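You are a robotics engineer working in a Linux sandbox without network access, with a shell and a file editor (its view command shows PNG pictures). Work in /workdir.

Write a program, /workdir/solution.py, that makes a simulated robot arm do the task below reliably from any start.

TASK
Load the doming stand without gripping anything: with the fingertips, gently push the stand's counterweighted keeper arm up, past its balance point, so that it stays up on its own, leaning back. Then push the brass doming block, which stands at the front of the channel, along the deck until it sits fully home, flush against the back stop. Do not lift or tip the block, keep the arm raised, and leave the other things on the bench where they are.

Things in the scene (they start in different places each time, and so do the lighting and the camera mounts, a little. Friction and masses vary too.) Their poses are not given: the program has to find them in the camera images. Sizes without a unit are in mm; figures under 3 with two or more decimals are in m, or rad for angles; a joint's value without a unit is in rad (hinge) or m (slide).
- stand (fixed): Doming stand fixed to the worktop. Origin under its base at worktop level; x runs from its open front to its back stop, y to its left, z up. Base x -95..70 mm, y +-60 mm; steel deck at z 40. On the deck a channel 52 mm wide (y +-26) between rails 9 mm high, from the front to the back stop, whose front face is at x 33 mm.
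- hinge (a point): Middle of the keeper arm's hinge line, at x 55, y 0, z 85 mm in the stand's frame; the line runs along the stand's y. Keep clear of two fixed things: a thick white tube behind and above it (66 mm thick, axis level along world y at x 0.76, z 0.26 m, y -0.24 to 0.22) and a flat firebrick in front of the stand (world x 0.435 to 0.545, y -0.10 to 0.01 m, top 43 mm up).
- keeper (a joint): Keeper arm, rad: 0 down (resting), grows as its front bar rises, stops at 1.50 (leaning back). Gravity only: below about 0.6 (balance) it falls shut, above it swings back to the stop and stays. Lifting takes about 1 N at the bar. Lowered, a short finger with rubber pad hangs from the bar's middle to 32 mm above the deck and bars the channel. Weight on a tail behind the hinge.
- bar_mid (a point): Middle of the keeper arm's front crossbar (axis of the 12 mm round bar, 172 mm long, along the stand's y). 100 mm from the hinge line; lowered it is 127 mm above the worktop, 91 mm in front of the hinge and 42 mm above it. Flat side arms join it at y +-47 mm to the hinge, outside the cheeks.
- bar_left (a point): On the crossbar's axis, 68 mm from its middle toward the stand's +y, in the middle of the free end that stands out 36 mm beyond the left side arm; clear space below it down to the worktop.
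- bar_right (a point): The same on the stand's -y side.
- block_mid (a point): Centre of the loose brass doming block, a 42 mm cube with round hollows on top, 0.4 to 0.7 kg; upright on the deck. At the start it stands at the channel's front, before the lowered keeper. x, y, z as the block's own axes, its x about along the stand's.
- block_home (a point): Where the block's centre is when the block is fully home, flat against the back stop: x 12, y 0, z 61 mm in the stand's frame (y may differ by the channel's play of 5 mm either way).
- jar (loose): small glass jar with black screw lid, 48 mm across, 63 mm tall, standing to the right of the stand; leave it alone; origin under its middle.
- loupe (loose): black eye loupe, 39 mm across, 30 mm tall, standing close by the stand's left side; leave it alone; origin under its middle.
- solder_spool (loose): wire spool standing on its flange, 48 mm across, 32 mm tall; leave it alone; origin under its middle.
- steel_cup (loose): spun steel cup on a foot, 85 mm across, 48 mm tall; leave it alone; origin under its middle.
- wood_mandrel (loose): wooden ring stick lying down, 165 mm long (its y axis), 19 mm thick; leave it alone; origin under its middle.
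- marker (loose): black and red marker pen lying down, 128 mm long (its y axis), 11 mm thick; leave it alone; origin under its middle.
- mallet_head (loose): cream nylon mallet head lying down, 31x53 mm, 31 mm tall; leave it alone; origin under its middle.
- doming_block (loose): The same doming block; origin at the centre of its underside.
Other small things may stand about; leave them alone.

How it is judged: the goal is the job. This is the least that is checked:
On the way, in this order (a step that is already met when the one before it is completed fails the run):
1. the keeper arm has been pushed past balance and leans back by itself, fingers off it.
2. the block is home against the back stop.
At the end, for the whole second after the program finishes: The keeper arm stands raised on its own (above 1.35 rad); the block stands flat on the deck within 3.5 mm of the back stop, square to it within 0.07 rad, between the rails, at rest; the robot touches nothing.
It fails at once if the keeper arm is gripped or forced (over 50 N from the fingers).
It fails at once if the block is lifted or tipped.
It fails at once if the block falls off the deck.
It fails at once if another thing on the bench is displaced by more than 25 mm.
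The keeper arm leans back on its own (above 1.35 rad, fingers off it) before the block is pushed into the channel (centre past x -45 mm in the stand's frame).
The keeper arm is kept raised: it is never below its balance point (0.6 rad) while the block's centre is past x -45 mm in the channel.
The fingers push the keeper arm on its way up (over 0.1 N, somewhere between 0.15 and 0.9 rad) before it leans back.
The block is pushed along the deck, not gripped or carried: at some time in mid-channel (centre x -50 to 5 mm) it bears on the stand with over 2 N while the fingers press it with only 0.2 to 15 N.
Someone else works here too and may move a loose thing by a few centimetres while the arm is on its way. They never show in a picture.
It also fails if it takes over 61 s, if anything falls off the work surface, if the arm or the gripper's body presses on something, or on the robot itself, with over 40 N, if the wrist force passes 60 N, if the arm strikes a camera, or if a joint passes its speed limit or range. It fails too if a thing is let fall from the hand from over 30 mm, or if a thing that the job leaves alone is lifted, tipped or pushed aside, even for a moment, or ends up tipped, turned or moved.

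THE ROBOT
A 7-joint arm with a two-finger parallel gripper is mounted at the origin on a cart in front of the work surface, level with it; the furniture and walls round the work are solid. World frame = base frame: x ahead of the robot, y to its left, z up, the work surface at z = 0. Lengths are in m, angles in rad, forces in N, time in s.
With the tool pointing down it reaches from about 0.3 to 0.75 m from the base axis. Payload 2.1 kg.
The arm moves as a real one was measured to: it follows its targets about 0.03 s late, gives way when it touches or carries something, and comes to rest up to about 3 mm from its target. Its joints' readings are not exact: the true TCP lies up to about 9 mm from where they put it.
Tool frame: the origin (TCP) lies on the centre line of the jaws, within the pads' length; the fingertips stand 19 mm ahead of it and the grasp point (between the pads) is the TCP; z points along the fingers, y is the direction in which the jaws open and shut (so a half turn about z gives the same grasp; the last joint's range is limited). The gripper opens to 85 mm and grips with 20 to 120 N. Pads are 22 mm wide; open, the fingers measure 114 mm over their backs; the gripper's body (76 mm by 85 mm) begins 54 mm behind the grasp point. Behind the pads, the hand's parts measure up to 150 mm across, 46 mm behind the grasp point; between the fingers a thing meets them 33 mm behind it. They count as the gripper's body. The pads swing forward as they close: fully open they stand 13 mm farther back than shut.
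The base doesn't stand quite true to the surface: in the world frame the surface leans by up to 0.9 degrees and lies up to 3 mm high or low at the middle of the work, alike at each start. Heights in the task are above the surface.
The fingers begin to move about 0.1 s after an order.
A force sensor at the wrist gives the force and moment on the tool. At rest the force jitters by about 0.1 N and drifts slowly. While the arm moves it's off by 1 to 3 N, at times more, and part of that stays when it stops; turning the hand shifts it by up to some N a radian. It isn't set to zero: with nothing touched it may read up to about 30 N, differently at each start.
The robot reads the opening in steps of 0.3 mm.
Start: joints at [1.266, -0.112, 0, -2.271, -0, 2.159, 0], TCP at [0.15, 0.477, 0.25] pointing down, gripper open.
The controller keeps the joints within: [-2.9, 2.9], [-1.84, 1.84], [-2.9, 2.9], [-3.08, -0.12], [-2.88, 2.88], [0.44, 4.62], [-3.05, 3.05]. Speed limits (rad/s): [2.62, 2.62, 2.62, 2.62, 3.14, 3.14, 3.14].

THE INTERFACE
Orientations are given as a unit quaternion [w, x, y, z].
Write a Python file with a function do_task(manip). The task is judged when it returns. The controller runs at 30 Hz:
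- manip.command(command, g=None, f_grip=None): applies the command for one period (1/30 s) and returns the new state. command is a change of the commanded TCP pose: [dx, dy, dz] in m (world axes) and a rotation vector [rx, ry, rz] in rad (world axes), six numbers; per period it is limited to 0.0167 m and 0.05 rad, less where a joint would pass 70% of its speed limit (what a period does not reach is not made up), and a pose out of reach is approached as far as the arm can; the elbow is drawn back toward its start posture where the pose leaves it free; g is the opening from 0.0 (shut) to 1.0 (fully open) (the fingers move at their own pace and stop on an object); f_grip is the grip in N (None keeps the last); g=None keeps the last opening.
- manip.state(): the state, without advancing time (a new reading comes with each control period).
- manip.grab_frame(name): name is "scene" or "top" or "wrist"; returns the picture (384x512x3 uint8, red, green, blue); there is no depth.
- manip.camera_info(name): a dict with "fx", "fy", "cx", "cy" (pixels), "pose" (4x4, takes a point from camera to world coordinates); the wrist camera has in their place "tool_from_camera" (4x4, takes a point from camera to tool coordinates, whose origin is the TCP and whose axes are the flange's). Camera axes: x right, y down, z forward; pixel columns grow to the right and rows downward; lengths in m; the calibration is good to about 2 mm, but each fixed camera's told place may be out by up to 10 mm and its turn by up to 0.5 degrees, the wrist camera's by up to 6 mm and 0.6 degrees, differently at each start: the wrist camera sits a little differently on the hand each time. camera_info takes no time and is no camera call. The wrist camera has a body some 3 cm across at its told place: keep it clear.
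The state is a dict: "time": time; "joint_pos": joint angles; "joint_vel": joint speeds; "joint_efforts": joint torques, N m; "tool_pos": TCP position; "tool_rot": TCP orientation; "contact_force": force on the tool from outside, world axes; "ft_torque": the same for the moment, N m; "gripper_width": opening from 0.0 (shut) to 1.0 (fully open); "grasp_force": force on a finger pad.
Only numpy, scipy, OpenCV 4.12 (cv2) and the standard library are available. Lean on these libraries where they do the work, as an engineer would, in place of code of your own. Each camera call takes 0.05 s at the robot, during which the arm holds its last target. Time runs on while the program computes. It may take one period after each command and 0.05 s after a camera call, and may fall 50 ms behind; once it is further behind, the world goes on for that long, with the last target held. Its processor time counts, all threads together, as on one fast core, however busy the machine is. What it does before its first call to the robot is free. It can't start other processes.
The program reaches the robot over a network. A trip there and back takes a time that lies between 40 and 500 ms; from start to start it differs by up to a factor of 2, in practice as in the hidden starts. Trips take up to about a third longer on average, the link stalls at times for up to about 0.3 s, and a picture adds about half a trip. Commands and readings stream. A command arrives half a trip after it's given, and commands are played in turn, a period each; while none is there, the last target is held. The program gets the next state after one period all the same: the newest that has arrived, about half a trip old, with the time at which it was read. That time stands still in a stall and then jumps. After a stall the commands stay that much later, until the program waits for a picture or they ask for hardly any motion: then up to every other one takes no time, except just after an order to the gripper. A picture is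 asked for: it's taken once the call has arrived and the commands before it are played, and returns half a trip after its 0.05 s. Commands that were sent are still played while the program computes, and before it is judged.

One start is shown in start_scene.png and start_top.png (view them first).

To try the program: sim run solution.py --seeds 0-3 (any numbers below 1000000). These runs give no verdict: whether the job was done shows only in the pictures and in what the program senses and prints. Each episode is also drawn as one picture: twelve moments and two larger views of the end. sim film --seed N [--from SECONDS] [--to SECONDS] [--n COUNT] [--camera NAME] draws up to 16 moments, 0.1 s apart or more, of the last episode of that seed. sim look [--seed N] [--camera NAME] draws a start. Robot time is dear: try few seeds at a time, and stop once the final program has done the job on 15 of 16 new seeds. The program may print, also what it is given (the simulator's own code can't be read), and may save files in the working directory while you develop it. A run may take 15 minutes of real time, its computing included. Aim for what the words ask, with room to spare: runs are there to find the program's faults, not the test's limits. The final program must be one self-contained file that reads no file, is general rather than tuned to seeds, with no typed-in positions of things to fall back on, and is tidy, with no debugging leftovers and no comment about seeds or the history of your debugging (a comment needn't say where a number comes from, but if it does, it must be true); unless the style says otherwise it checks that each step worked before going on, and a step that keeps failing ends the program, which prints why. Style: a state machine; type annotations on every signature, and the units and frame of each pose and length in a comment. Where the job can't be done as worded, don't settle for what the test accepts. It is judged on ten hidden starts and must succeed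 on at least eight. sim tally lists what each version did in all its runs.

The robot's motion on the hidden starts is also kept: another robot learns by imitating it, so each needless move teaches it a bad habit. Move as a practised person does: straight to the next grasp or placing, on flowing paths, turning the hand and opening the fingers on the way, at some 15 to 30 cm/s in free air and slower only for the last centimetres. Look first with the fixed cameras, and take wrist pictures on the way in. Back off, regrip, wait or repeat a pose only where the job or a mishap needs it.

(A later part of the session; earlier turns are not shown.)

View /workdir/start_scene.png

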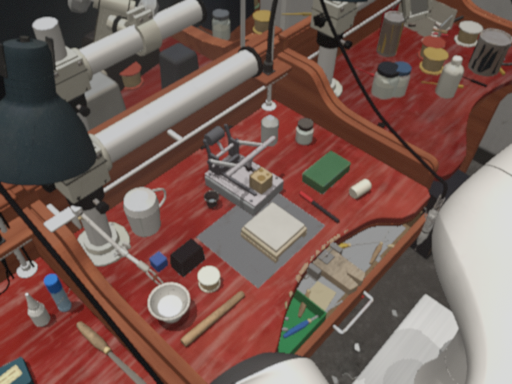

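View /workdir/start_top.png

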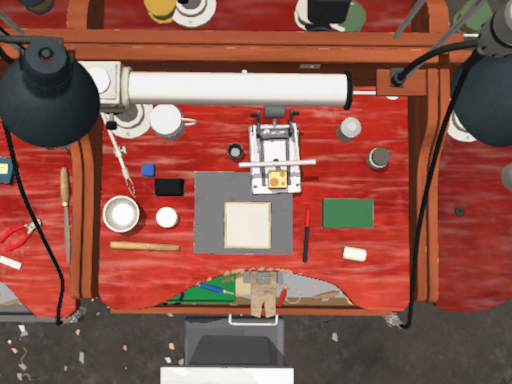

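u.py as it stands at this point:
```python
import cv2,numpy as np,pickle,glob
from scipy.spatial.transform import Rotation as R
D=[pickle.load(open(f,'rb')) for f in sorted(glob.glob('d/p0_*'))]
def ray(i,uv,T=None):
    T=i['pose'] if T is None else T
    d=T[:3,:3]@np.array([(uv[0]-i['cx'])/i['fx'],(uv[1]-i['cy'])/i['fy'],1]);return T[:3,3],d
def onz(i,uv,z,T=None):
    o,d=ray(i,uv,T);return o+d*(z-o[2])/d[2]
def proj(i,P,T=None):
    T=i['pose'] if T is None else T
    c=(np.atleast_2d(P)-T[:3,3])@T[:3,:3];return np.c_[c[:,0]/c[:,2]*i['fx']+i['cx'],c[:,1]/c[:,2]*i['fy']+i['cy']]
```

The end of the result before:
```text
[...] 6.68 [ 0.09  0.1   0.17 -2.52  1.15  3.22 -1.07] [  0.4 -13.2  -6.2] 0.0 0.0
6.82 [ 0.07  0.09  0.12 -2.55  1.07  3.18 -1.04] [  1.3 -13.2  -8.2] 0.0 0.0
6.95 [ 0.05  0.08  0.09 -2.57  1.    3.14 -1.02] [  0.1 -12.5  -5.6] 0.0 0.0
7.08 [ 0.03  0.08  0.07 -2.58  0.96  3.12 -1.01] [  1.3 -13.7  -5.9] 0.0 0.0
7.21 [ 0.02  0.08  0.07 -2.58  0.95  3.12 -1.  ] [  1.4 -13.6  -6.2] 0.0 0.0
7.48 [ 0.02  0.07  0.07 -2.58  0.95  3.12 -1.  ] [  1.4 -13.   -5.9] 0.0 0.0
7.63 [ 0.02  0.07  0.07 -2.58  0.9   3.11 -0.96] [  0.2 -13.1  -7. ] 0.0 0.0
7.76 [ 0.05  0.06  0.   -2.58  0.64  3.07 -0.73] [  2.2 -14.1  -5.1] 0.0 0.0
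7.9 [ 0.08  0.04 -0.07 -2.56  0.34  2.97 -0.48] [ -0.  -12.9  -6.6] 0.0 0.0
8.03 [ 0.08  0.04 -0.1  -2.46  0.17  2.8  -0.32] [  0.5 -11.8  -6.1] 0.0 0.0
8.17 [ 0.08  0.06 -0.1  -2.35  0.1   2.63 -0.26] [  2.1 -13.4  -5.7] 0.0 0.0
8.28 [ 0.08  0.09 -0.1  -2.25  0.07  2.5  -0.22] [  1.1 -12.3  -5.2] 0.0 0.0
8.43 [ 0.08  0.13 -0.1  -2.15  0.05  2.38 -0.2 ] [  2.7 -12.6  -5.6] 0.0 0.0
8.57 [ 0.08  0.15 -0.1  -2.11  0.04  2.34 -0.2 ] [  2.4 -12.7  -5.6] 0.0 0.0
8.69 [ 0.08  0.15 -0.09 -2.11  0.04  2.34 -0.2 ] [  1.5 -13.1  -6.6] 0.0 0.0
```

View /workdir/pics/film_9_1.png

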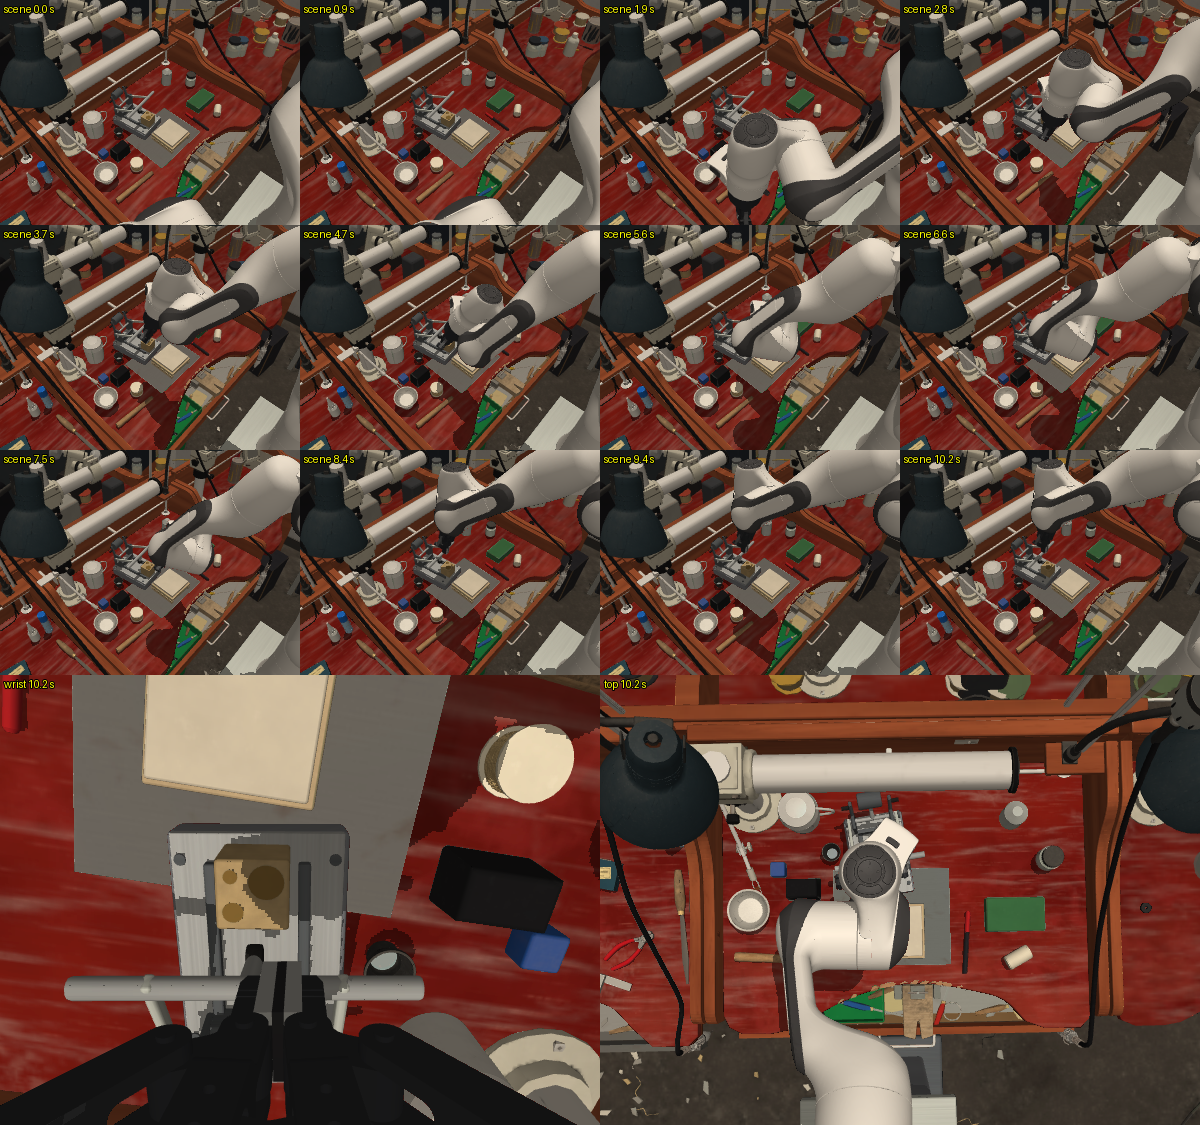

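```bash
cd /workdir; python3 -c "
from u import *
rec,log,p=pickle.load(open('d/p1_-0.131.pkl','rb'))
W=[r for r in rec if r[0]=='wrist']
z=lambda x,f:cv2.resize(x[...,::-1],None,fx=f,fy=f,interpolation=cv2.INTER_CUBIC)
g=lambda x:(255*(x/255.)**.7).astype(np.uint8)
cv2.imwrite('z.png',np.hstack([z(g(W[1][1][110:340,0:310]),3.),z(g(W[5][1][110:340,100:410]),3.)]))
o=[]
for f in sorted(glob.glob('d/p1_*')):
  rec,log,p=pickle.load(open(f,'rb'));W=[r for r in rec if r[0]=='wrist']
  o.append(np.vstack([z(g(W[k][1][235:325,205:305]),6) for k in (1,4)]))
  i=W[1][2];print(proj(i,np.array([[-.011,0,.019],[-.011,0,-.019],[.011,0,.019]]),i['tool_from_camera']))
cv2.imwrite('z2.png',np.hstack(o))
"
```

View /workdir/z.png

View /workdir/z2.png

```text
[[251.98928592 241.52983765]
 [250.06515329 289.93978501]
 [252.21223766 290.57585081]]
[[251.97089623 241.52110947]
 [250.04108951 289.92639746]
 [252.19453785 290.56602008]]
[[251.9722222  241.52219958]
 [250.04281345 289.92824698]
 [252.19581502 290.56737971]]
```

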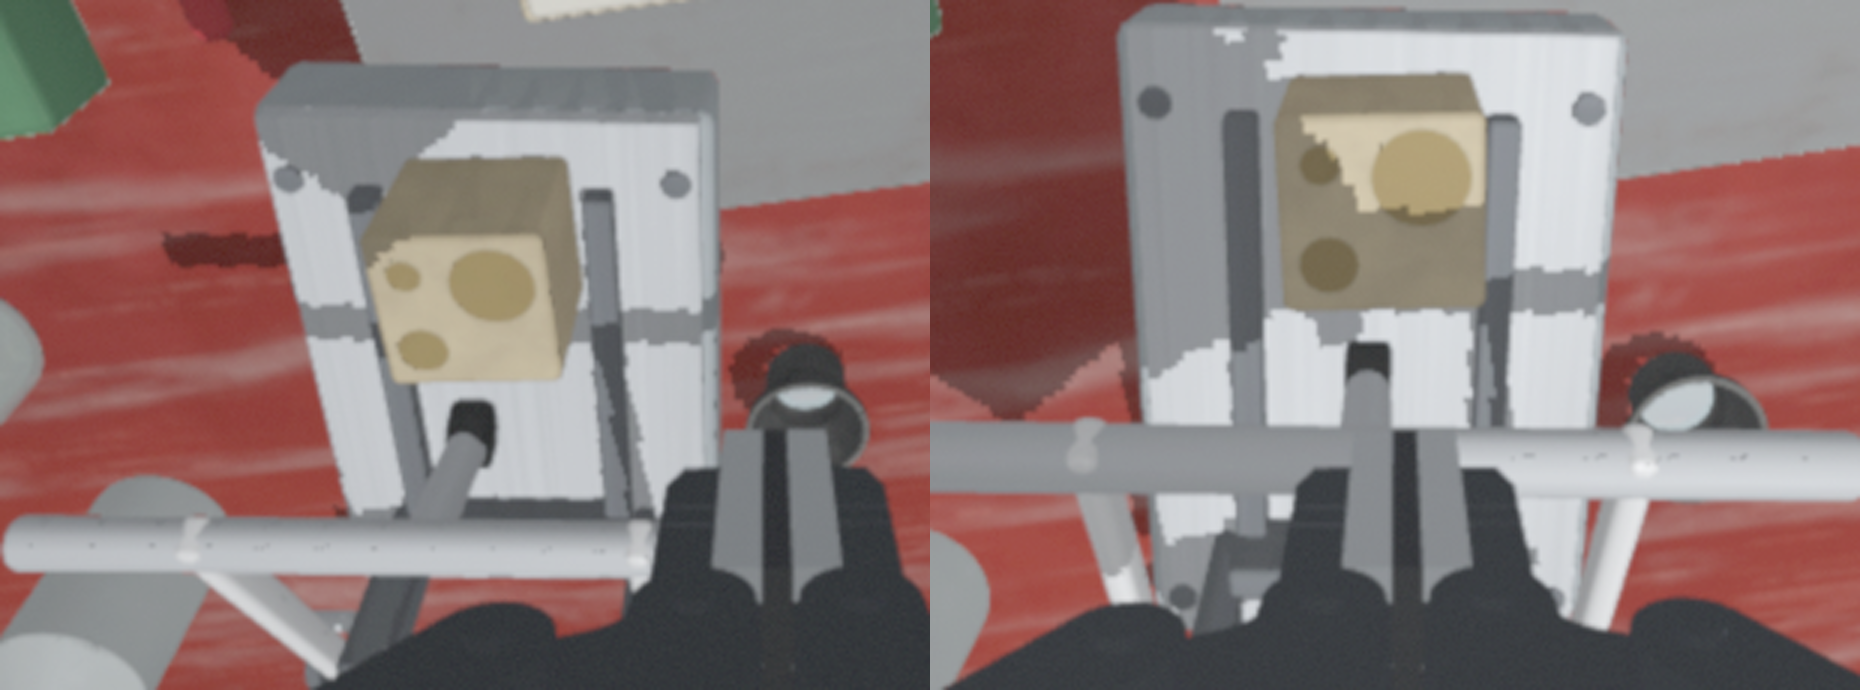

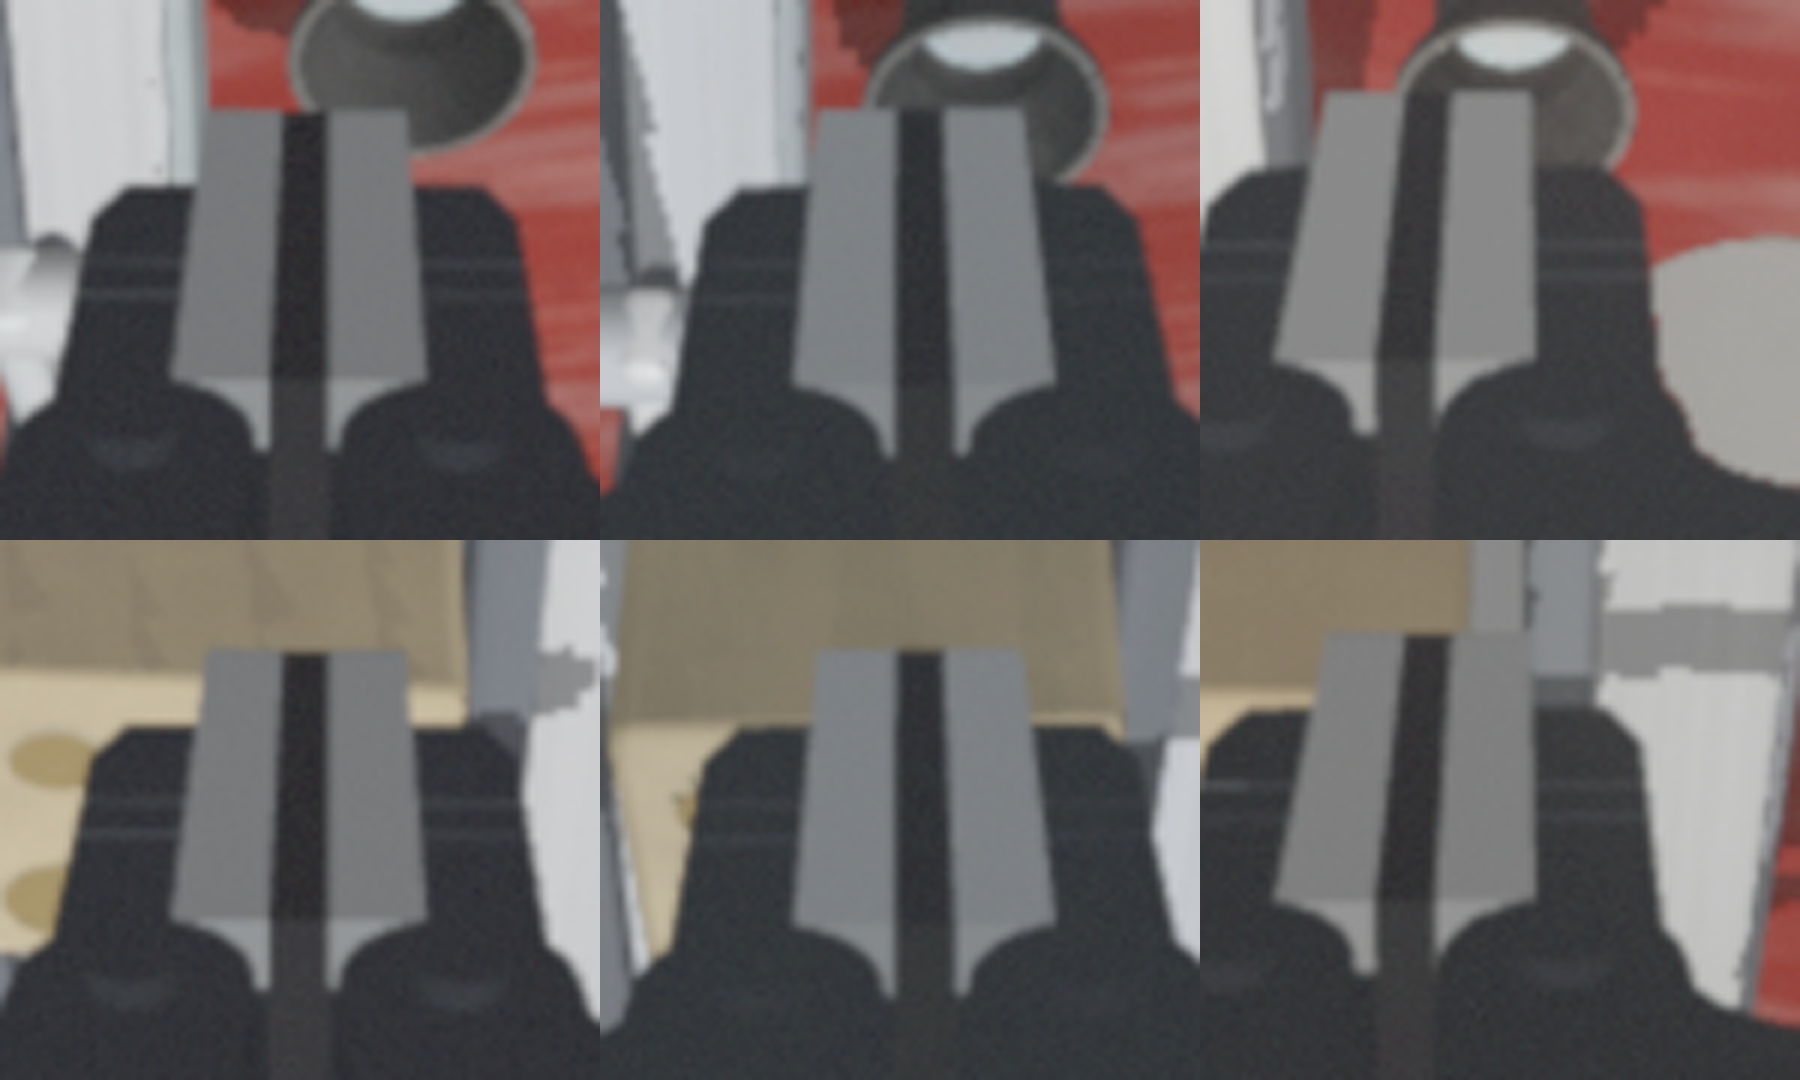

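```bash
cd /workdir; python3 -c "
from u import *
g=lambda x:(255*(x/255.)**.6).astype(np.uint8)
o=[]
for d in D:
  i=d['wrist_i'];im=cv2.resize(g(d['wrist'])[230:340,60:450,::-1],None,fx=2.5,fy=2.5,interpolation=cv2.INTER_CUBIC)
  P=np.array([[x,y,z] for x in(-.011,.011) for y in (-.0425,.0425) for z in (.006,-.0315)])
  for u in proj(i,P,i['tool_from_camera']): cv2.circle(im,tuple(((u-[60,230]+.5)*2.5).astype(int)),2,(0,255,0),-1)
  o.append(im)
cv2.imwrite('z.png',np.hstack([np.vstack(o[:3]),np.vstack(o[3:])]))
"
```

View /workdir/z.png

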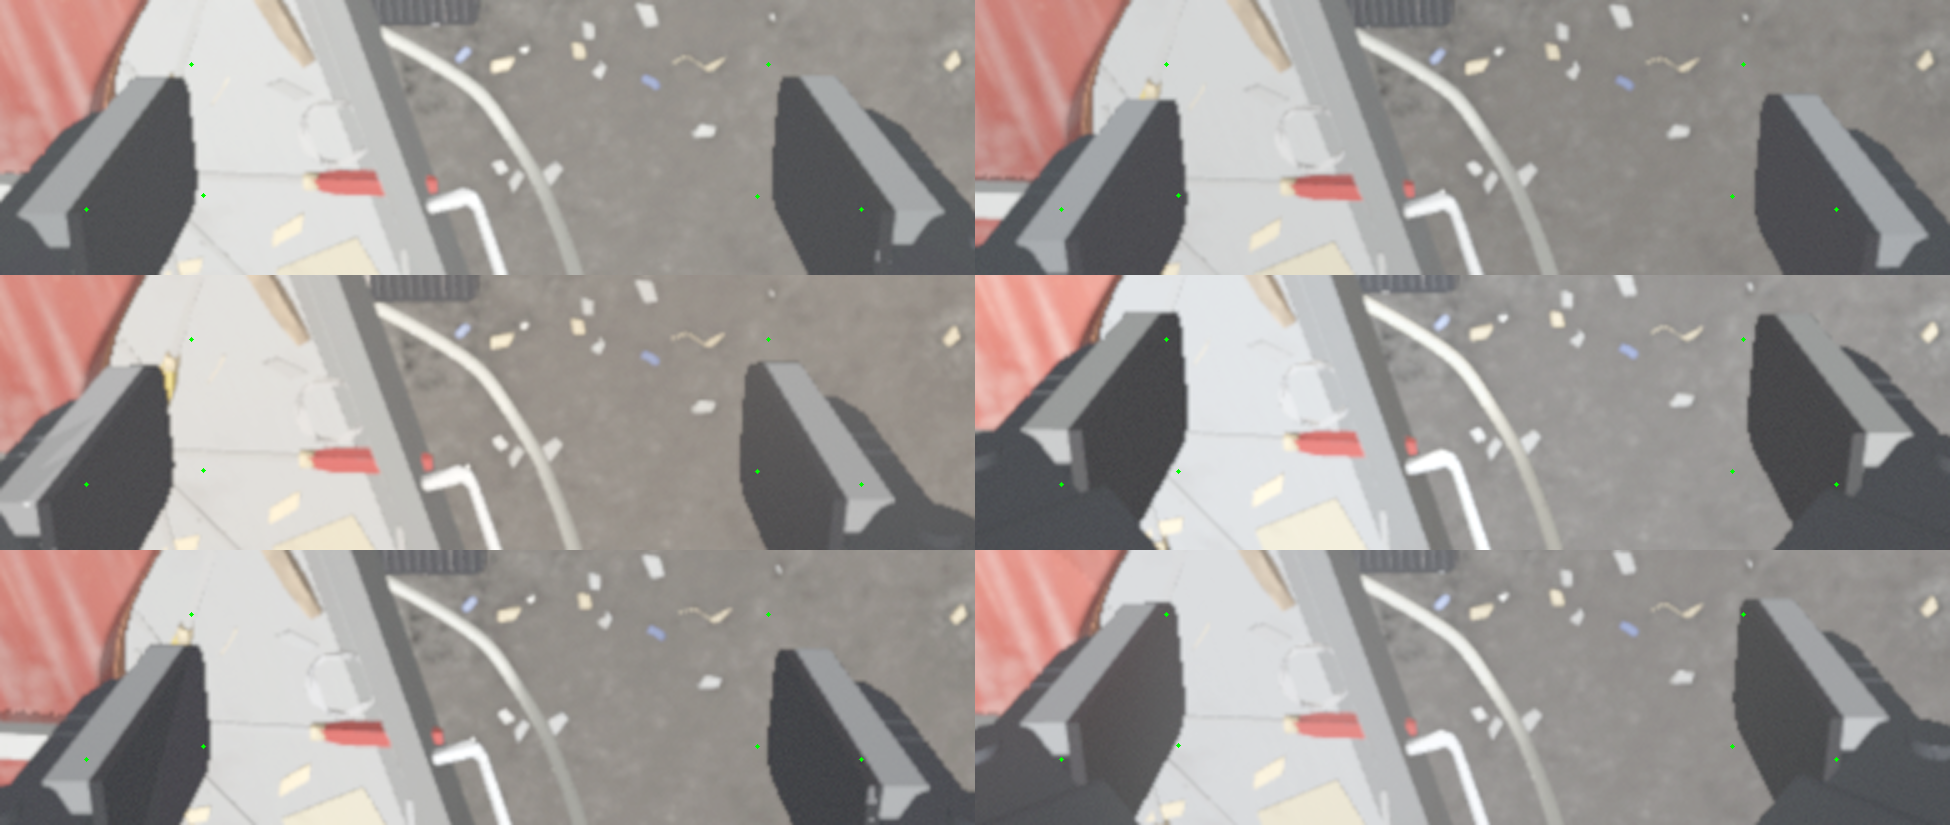

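```bash
cd /workdir; cat > vis.py <<'E'
from __future__ import annotations
import itertools
from dataclasses import dataclass
from typing import Any, Sequence
import cv2
import numpy as np
from scipy.optimize import least_squares
from scipy.spatial.transform import Rotation
Array = np.ndarray
MM = 1e-3
GREY, BRASS, DARK = range(3)

def transform(position=(0,0,0), rotvec=(0,0,0)):
    pose=np.eye(4); pose[:3,:3]=Rotation.from_rotvec(rotvec).as_matrix(); pose[:3,3]=position; return pose
def apply(pose, points): return points@pose[:3,:3].T+pose[:3,3]
def box(x,y,z): return np.array(list(itertools.product(x,y,z)),float)*MM
def ring(r,n=12):
    a=np.linspace(0,2*np.pi,n,endpoint=False); return r*np.c_[np.cos(a),np.sin(a)]

@dataclass
class Part:
    vertices: Array
    cue: int|None

def rod(x,z,r,y0,y1): return np.array([(x+a,y,z+b) for a,b in ring(r,16) for y in (y0,y1)])*MM
def disc(x,y,z,r): return np.array([(x+a,y+b,z) for a,b in ring(r)])*MM
G=dict(rx=-76,ro=33,sx=-77,sy=48,sr=3.5,bw=60,bz=37)
def stand(G=G):
    return [Part(box((G['rx'],33),(s*26,s*G['ro']),(40,49)),DARK) for s in (1,-1)]+[Part(disc(G['sx'],s*G['sy'],40.5,G['sr']),DARK) for s in (1,-1)]+[Part(box((-95,70),(-G['bw'],G['bw']),(0,G['bz'])),GREY)]
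BAR=Part(rod(-36,127,6,-86,86),GREY)
BLOCK=Part(box((-21,21),(-21,21),(0,42)),BRASS)
PADS=[Part(box((-11,11),(s*42.5,s*44),(-31.5,6)),DARK) for s in (1,-1)]
HAND=[box((-13,13),(-17,17),(-20,21)),np.vstack([box((-16,16),(-35,35),(-18,-18)),box((-20,20),(-70,70),(-55,-55))])]

class View:
    def __init__(s,image,info,pose):
        s.image=image;s.pose=pose;s.f=np.array([info['fx'],info['fy']]);s.c=np.array([info['cx'],info['cy']])
        r,g,b=cv2.split(image.astype(np.float32)+4); t=r+g+b
        s.cues=np.stack([(g-r)/t/.25,(g-b)/t/.1,-np.log(t)/.5])
        s.hidden=np.zeros(image.shape[:2],np.uint8)
    def project(s,pose,points):
        p=apply(np.linalg.inv(s.pose)@pose,points); return p[...,:2]/p[...,2:]*s.f+s.c
    def hide(s,pose,solids):
        for v in solids: cover(s.hidden,s.project(pose,v))
def cover(mask,px): cv2.fillConvexPoly(mask,cv2.convexHull(np.rint(px).astype(np.int32)),1)

def outline(view,parts,pose,spacing=4.):
    hidden=view.hidden.copy();P=[];N=[];C=[];I=[]
    for k,part in enumerate(parts):
        px=view.project(pose,part.vertices)
        if part.cue is not None:
            h=cv2.convexHull(px.astype(np.float32),returnPoints=False).ravel();h=np.r_[h,h[0]]
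            side=np.diff(px[h],axis=0);L=np.linalg.norm(side,axis=1);S=np.r_[0,np.cumsum(L)]
            at=(np.arange(n:=max(12,int(S[-1]/spacing)))+.5)*S[-1]/n
            e=np.searchsorted(S,at)-1;u=((at-S[e])/L[e])[:,None]
            p=part.vertices[h[e]]*(1-u)+part.vertices[h[e+1]]*u
            nn=side[e][:,::-1]*[1,-1]/L[e,None]
            q=np.rint(view.project(pose,p)).astype(int)
            ok=((q>=3)&(q<np.array(hidden.shape[::-1])-3)).all(1);ok[ok]=hidden[q[ok,1],q[ok,0]]==0
            P.append(p[ok]);N.append(nn[ok]);C.append(np.full(ok.sum(),part.cue));I.append(np.full(ok.sum(),k))
        cover(hidden,px)
    outline.ids=np.concatenate(I)
    return np.vstack(P),np.vstack(N),np.concatenate(C)

def contrast(view,px,normals,cues,gap):
    """px (N,M,2)"""
    h,w=view.hidden.shape
    sheet=view.cues.reshape(-1,w)
    def sample(p):
        p=np.clip(p,0,(w-1,h-1)).astype(np.float32)
        return cv2.remap(sheet,p[...,0],p[...,1]+(h*cues[:,None]).astype(np.float32),cv2.INTER_LINEAR)
    d=gap*normals[:,None]
    return sample(px-d)-sample(px+d)

def search(view,parts,pose,reach,step,gap=2.5):
    p,n,c=outline(view,parts,pose,8.)
    shifts=np.stack(np.meshgrid(*[np.arange(-r,r+1e-9,s) for r,s in zip(reach,step)]),-1).reshape(-1,3)
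    px=view.project(pose,p);J=np.stack([view.project(pose,p+MM*e)-px for e in np.eye(3)],1)/MM
    sc=np.clip(contrast(view,px[:,None]+shifts@J,n,c,gap),0,.6).mean(0)
    return pose@transform(shifts[sc.argmax()])

def refine(view,parts,pose,sigma,reaches=(6,4,2.5,2)):
    sigma=np.array(sigma);free=sigma>0;x=np.zeros(free.sum())
    def moved(x):
        d=np.zeros(6);d[free]=x*sigma[free];return pose@transform(d[:3],d[3:])
    for reach in reaches:
        p,n,c=outline(view,parts,moved(x));px=view.project(moved(x),p)
        off=np.arange(-reach,reach+.01,.25)
        r=contrast(view,px[:,None]+off[:,None]*n[:,None],n,c,1.)
        b=r.argmax(1);ok=(r.max(1)>.2)&(b>0)&(b<len(off)-1)
        edge=(px+off[b,None]*n)[ok];p=p[ok];n=n[ok]
        res=lambda x:((view.project(moved(x),p)-edge)*n).sum(1)
        x=least_squares(lambda x:np.r_[res(x),x],x,loss='cauchy',f_scale=reach/3,xtol=1e-3,ftol=1e-3).x
    refine.dbg=(edge,res(x),outline.ids[ok],n,p)
    return moved(x),(abs(res(x))<1).sum()/len(ok)

def draw(view,items,f=3,roi=None):
    im=cv2.resize(view.image[...,::-1],None,fx=f,fy=f,interpolation=cv2.INTER_CUBIC)
    for parts,pose in items:
        p,n,c=outline(view,parts,pose)
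        for u in view.project(pose,p):cv2.circle(im,tuple(np.rint((u+.5)*f-.5).astype(int)),1,(0,255,0),-1)
    return im if roi is None else im[roi[1]*f:roi[3]*f,roi[0]*f:roi[2]*f]
def toolpose(s): return transform(s['tool_pos'],Rotation.from_quat(s['tool_rot'],scalar_first=True).as_rotvec())
def show(T): return np.r_[T[:3,3]*1000,Rotation.from_matrix(T[:3,:3]).as_rotvec()*1000].round(1)
def handcal(im,i):
    v=View(im,i,i['tool_from_camera'])
    T=search(v,PADS,np.eye(4),(.008,.008,.008),(.001,.001,.002))
    T,s=refine(v,PADS,T,(.005,.005,.005,.002,.002,.005))
    return v,T,s
E
cat > t1.py <<'E'
from u import D,pickle,glob
from vis import *
np.set_printoptions(suppress=True,linewidth=200)
o=[]
for d in D:
    v,T,s=handcal(d['wrist'],d['wrist_i']);print(show(T),s);o.append(draw(v,[(PADS,T)],2,(40,230,490,350)))
cv2.imwrite('z2.png',np.hstack([np.vstack(o[:3]),np.vstack(o[3:])]))
rows=[]
for f in sorted(glob.glob('d/p1_*')):
    rec,log,(x,y,yaw)=pickle.load(open(f,'rb'));W=[r for r in rec if r[0]=='wrist']
    v,H,s=handcal(W[0][1],W[0][2]);print('hand',show(H),s)
    tc=np.linalg.inv(H)@W[0][2]['tool_from_camera']
    T=transform((x,y,0),(0,0,yaw));parts=[BAR,Part(BLOCK.vertices+[-.069,0,.04],None)]+stand()
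    v=View(rec[0][1],rec[0][2],rec[0][2]['pose']);T,s=refine(v,parts,T,(.01,.01,0,0,0,.1));print('top',show(T),s);T0=T
    o=[]
    for _,im,i,st in W[1:]:
        v=View(im,i,toolpose(st)@tc);v.hide(toolpose(st),HAND)
        T=search(v,parts,T0,(.027,.027,.012),(.003,.003,.006))
        T,s=refine(v,parts,T,(.01,.01,.01,.002,.002,.05))
        e,r,ids,n,p=refine.dbg
        B=search(v,[BLOCK],T@transform((-.069,0,.04)),(.02,.008,0),(.002,.002,1))
        B,sb=refine(v,[BLOCK],B,(.01,.01,0,0,0,.1))
        print(show(T),round(s,2),[round(np.median(r[ids==k]),2) for k in np.unique(ids)],show(np.linalg.inv(T)@B)[[0,1,5]],round(sb,2))
        im=draw(v,[(parts,T),([BLOCK],B)],2)
        for u in v.project(toolpose(st),box((-11,-11),(-6.5,6.5),(-18.5,19))):cv2.circle(im,tuple(np.rint((u+.5)*2-.5).astype(int)),2,(255,255,0),-1)
        o.append(im[120:700,:760])
    rows.append(np.hstack([o[0],o[1],o[4]]))
cv2.imwrite('z.png',np.vstack(rows))
E
python3 t1.py
```

View /workdir/z.png

View /workdir/z2.png

```text
[ -1.5  -0.6  -4.2   0.2   0.  -12.2] 0.5289855072463768
[ 1.2  3.4 -1.6 -0.6  0.  -1.4] 0.6015037593984962
[ 3.3 -1.2 -0.9  5.  -0.2 -0.6] 0.5669291338582677
[  2.   -2.5  -3.5 -11.7  -0.3  -0.8] 0.6384615384615384
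[-5.3 -1.9  0.7  0.5 -0.2  0. ] 0.46715328467153283
[ -2.3  -0.4   3.    0.   -0.1 -13.5] 0.4925373134328358
hand [ 3.3 -1.2 -0.9  5.  -0.2 -0.6] 0.5669291338582677
top [ 661.2 -124.     0.     0.     0.  -140.3] 0.6086956521739131
[ 656.8 -132.9   -1.8    0.3   -0.1 -156.7] 0.39 [np.float64(-0.24), np.float64(-0.51), np.float64(-1.96), np.float64(0.16), np.float64(0.33), np.float64(0.16)] [-66.8   0.  -82.8] 0.72
[ 656.6 -131.8    0.2    4.5   -0.9 -156.1] 0.45 [np.float64(0.01), np.float64(-0.26), np.float64(-1.82), np.float64(-0.13), np.float64(0.66), np.float64(0.07)] [ -67.     0.7 -103. ] 0.63
[ 656.1 -130.1    1.1    3.2   -4.6 -154.6] 0.44 [np.float64(0.47), np.float64(0.0), np.float64(-1.21), np.float64(-0.38), np.float64(-0.57), np.float64(0.02)] [-66.3   0.1 -88.3] 0.6
[ 658.6 -133.4   -2.4   -0.5   -0.3 -146.5] 0.32 [np.float64(1.09), np.float64(-0.18), np.float64(0.22), np.float64(0.38), np.float64(0.15)] [-64.1   0.7 -67.6] 0.8
[ 654.5 -133.2    2.2   -0.8  -11.9 -149.7] 0.42 [np.float64(-0.45), np.float64(-0.61), np.float64(-1.35), np.float64(-0.01), np.float64(0.07), np.float64(1.02)] [-65.5   1.3 -75.5] 0.69
hand [  2.   -2.5  -3.5 -11.7  -0.3  -0.8] 0.6384615384615384
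top [ 662.9 -131.7    0.     0.     0.  -170.2] 0.6219512195121951
[ 662.5 -136.7   -1.5    0.8    0.2 -171.6] 0.42 [np.float64(0.1), np.float64(-0.31), np.float64(-1.87), np.float64(0.36), np.float64(1.38), np.float64(0.04)] [-65.1   1.1   6.3] 0.76
[ 662.6 -136.3    0.2   -0.2   -0.1 -170.8] 0.48 [np.float64(-0.01), np.float64(-0.05), np.float64(-0.43), np.float64(0.09), np.float64(0.14)] [-65.4   1.2   0.2] 0.58
[ 662.  -135.     1.1    0.    -0.9 -171.3] 0.51 [np.float64(0.17), np.float64(-0.01), np.float64(0.53), np.float64(-0.63), np.float64(-0.29), np.float64(-0.02)] [-66.1   1.6 -23.4] 0.52
[ 664.1 -137.6   -2.2    0.2   -0.  -155.2] 0.35 [np.float64(0.03), np.float64(-0.32), np.float64(0.06), np.float64(0.64), np.float64(0.04)] [-63.4   2.7  26.8] 0.79
[ 659.7 -139.     2.7  -12.7  -13.5 -178.3] 0.41 [np.float64(-0.26), np.float64(-0.94), np.float64(-0.46), np.float64(0.16), np.float64(0.37), np.float64(1.47)] [-64.6   2.3  44.3] 0.69
hand [ 1.2  3.4 -1.6 -0.6  0.  -1.4] 0.6015037593984962
top [648.9   3.9   0.    0.    0.  150.6] 0.6011904761904762
[656.5 -13.4   4.1  -0.5   0.4 149.2] 0.44 [np.float64(-0.45), np.float64(-0.21), np.float64(-0.58), np.float64(0.31), np.float64(0.41), np.float64(1.0)] [ -66.6   -0.5 -125.9] 0.5
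[656.  -14.1   2.4 -16.   17.1 136.1] 0.44 [np.float64(0.04), np.float64(0.02), np.float64(-1.28), np.float64(0.01), np.float64(-0.52), np.float64(0.2)] [-66.2  -1.2 -85.2] 0.4
[657.3 -15.8   3.9 -23.1   8.  137.8] 0.48 [np.float64(-0.07), np.float64(0.18), np.float64(-0.97), np.float64(0.49), np.float64(0.01), np.float64(0.08)] [-66.5  -1.  -89.8] 0.35
[662.8 -14.6  -1.2  -0.3  -0.2 139.6] 0.28 [np.float64(-0.11), np.float64(0.35), np.float64(-0.25), np.float64(0.41), np.float64(-0.03)] [-65.6  -1.   13.2] 0.95
[657.5 -16.4   3.7 -17.8  -1.  140. ] 0.44 [np.float64(-0.12), np.float64(0.08), np.float64(-0.29), np.float64(-0.13), np.float64(0.05), np.float64(0.46)] [-66.2  -0.6 -14. ] 0.66
```

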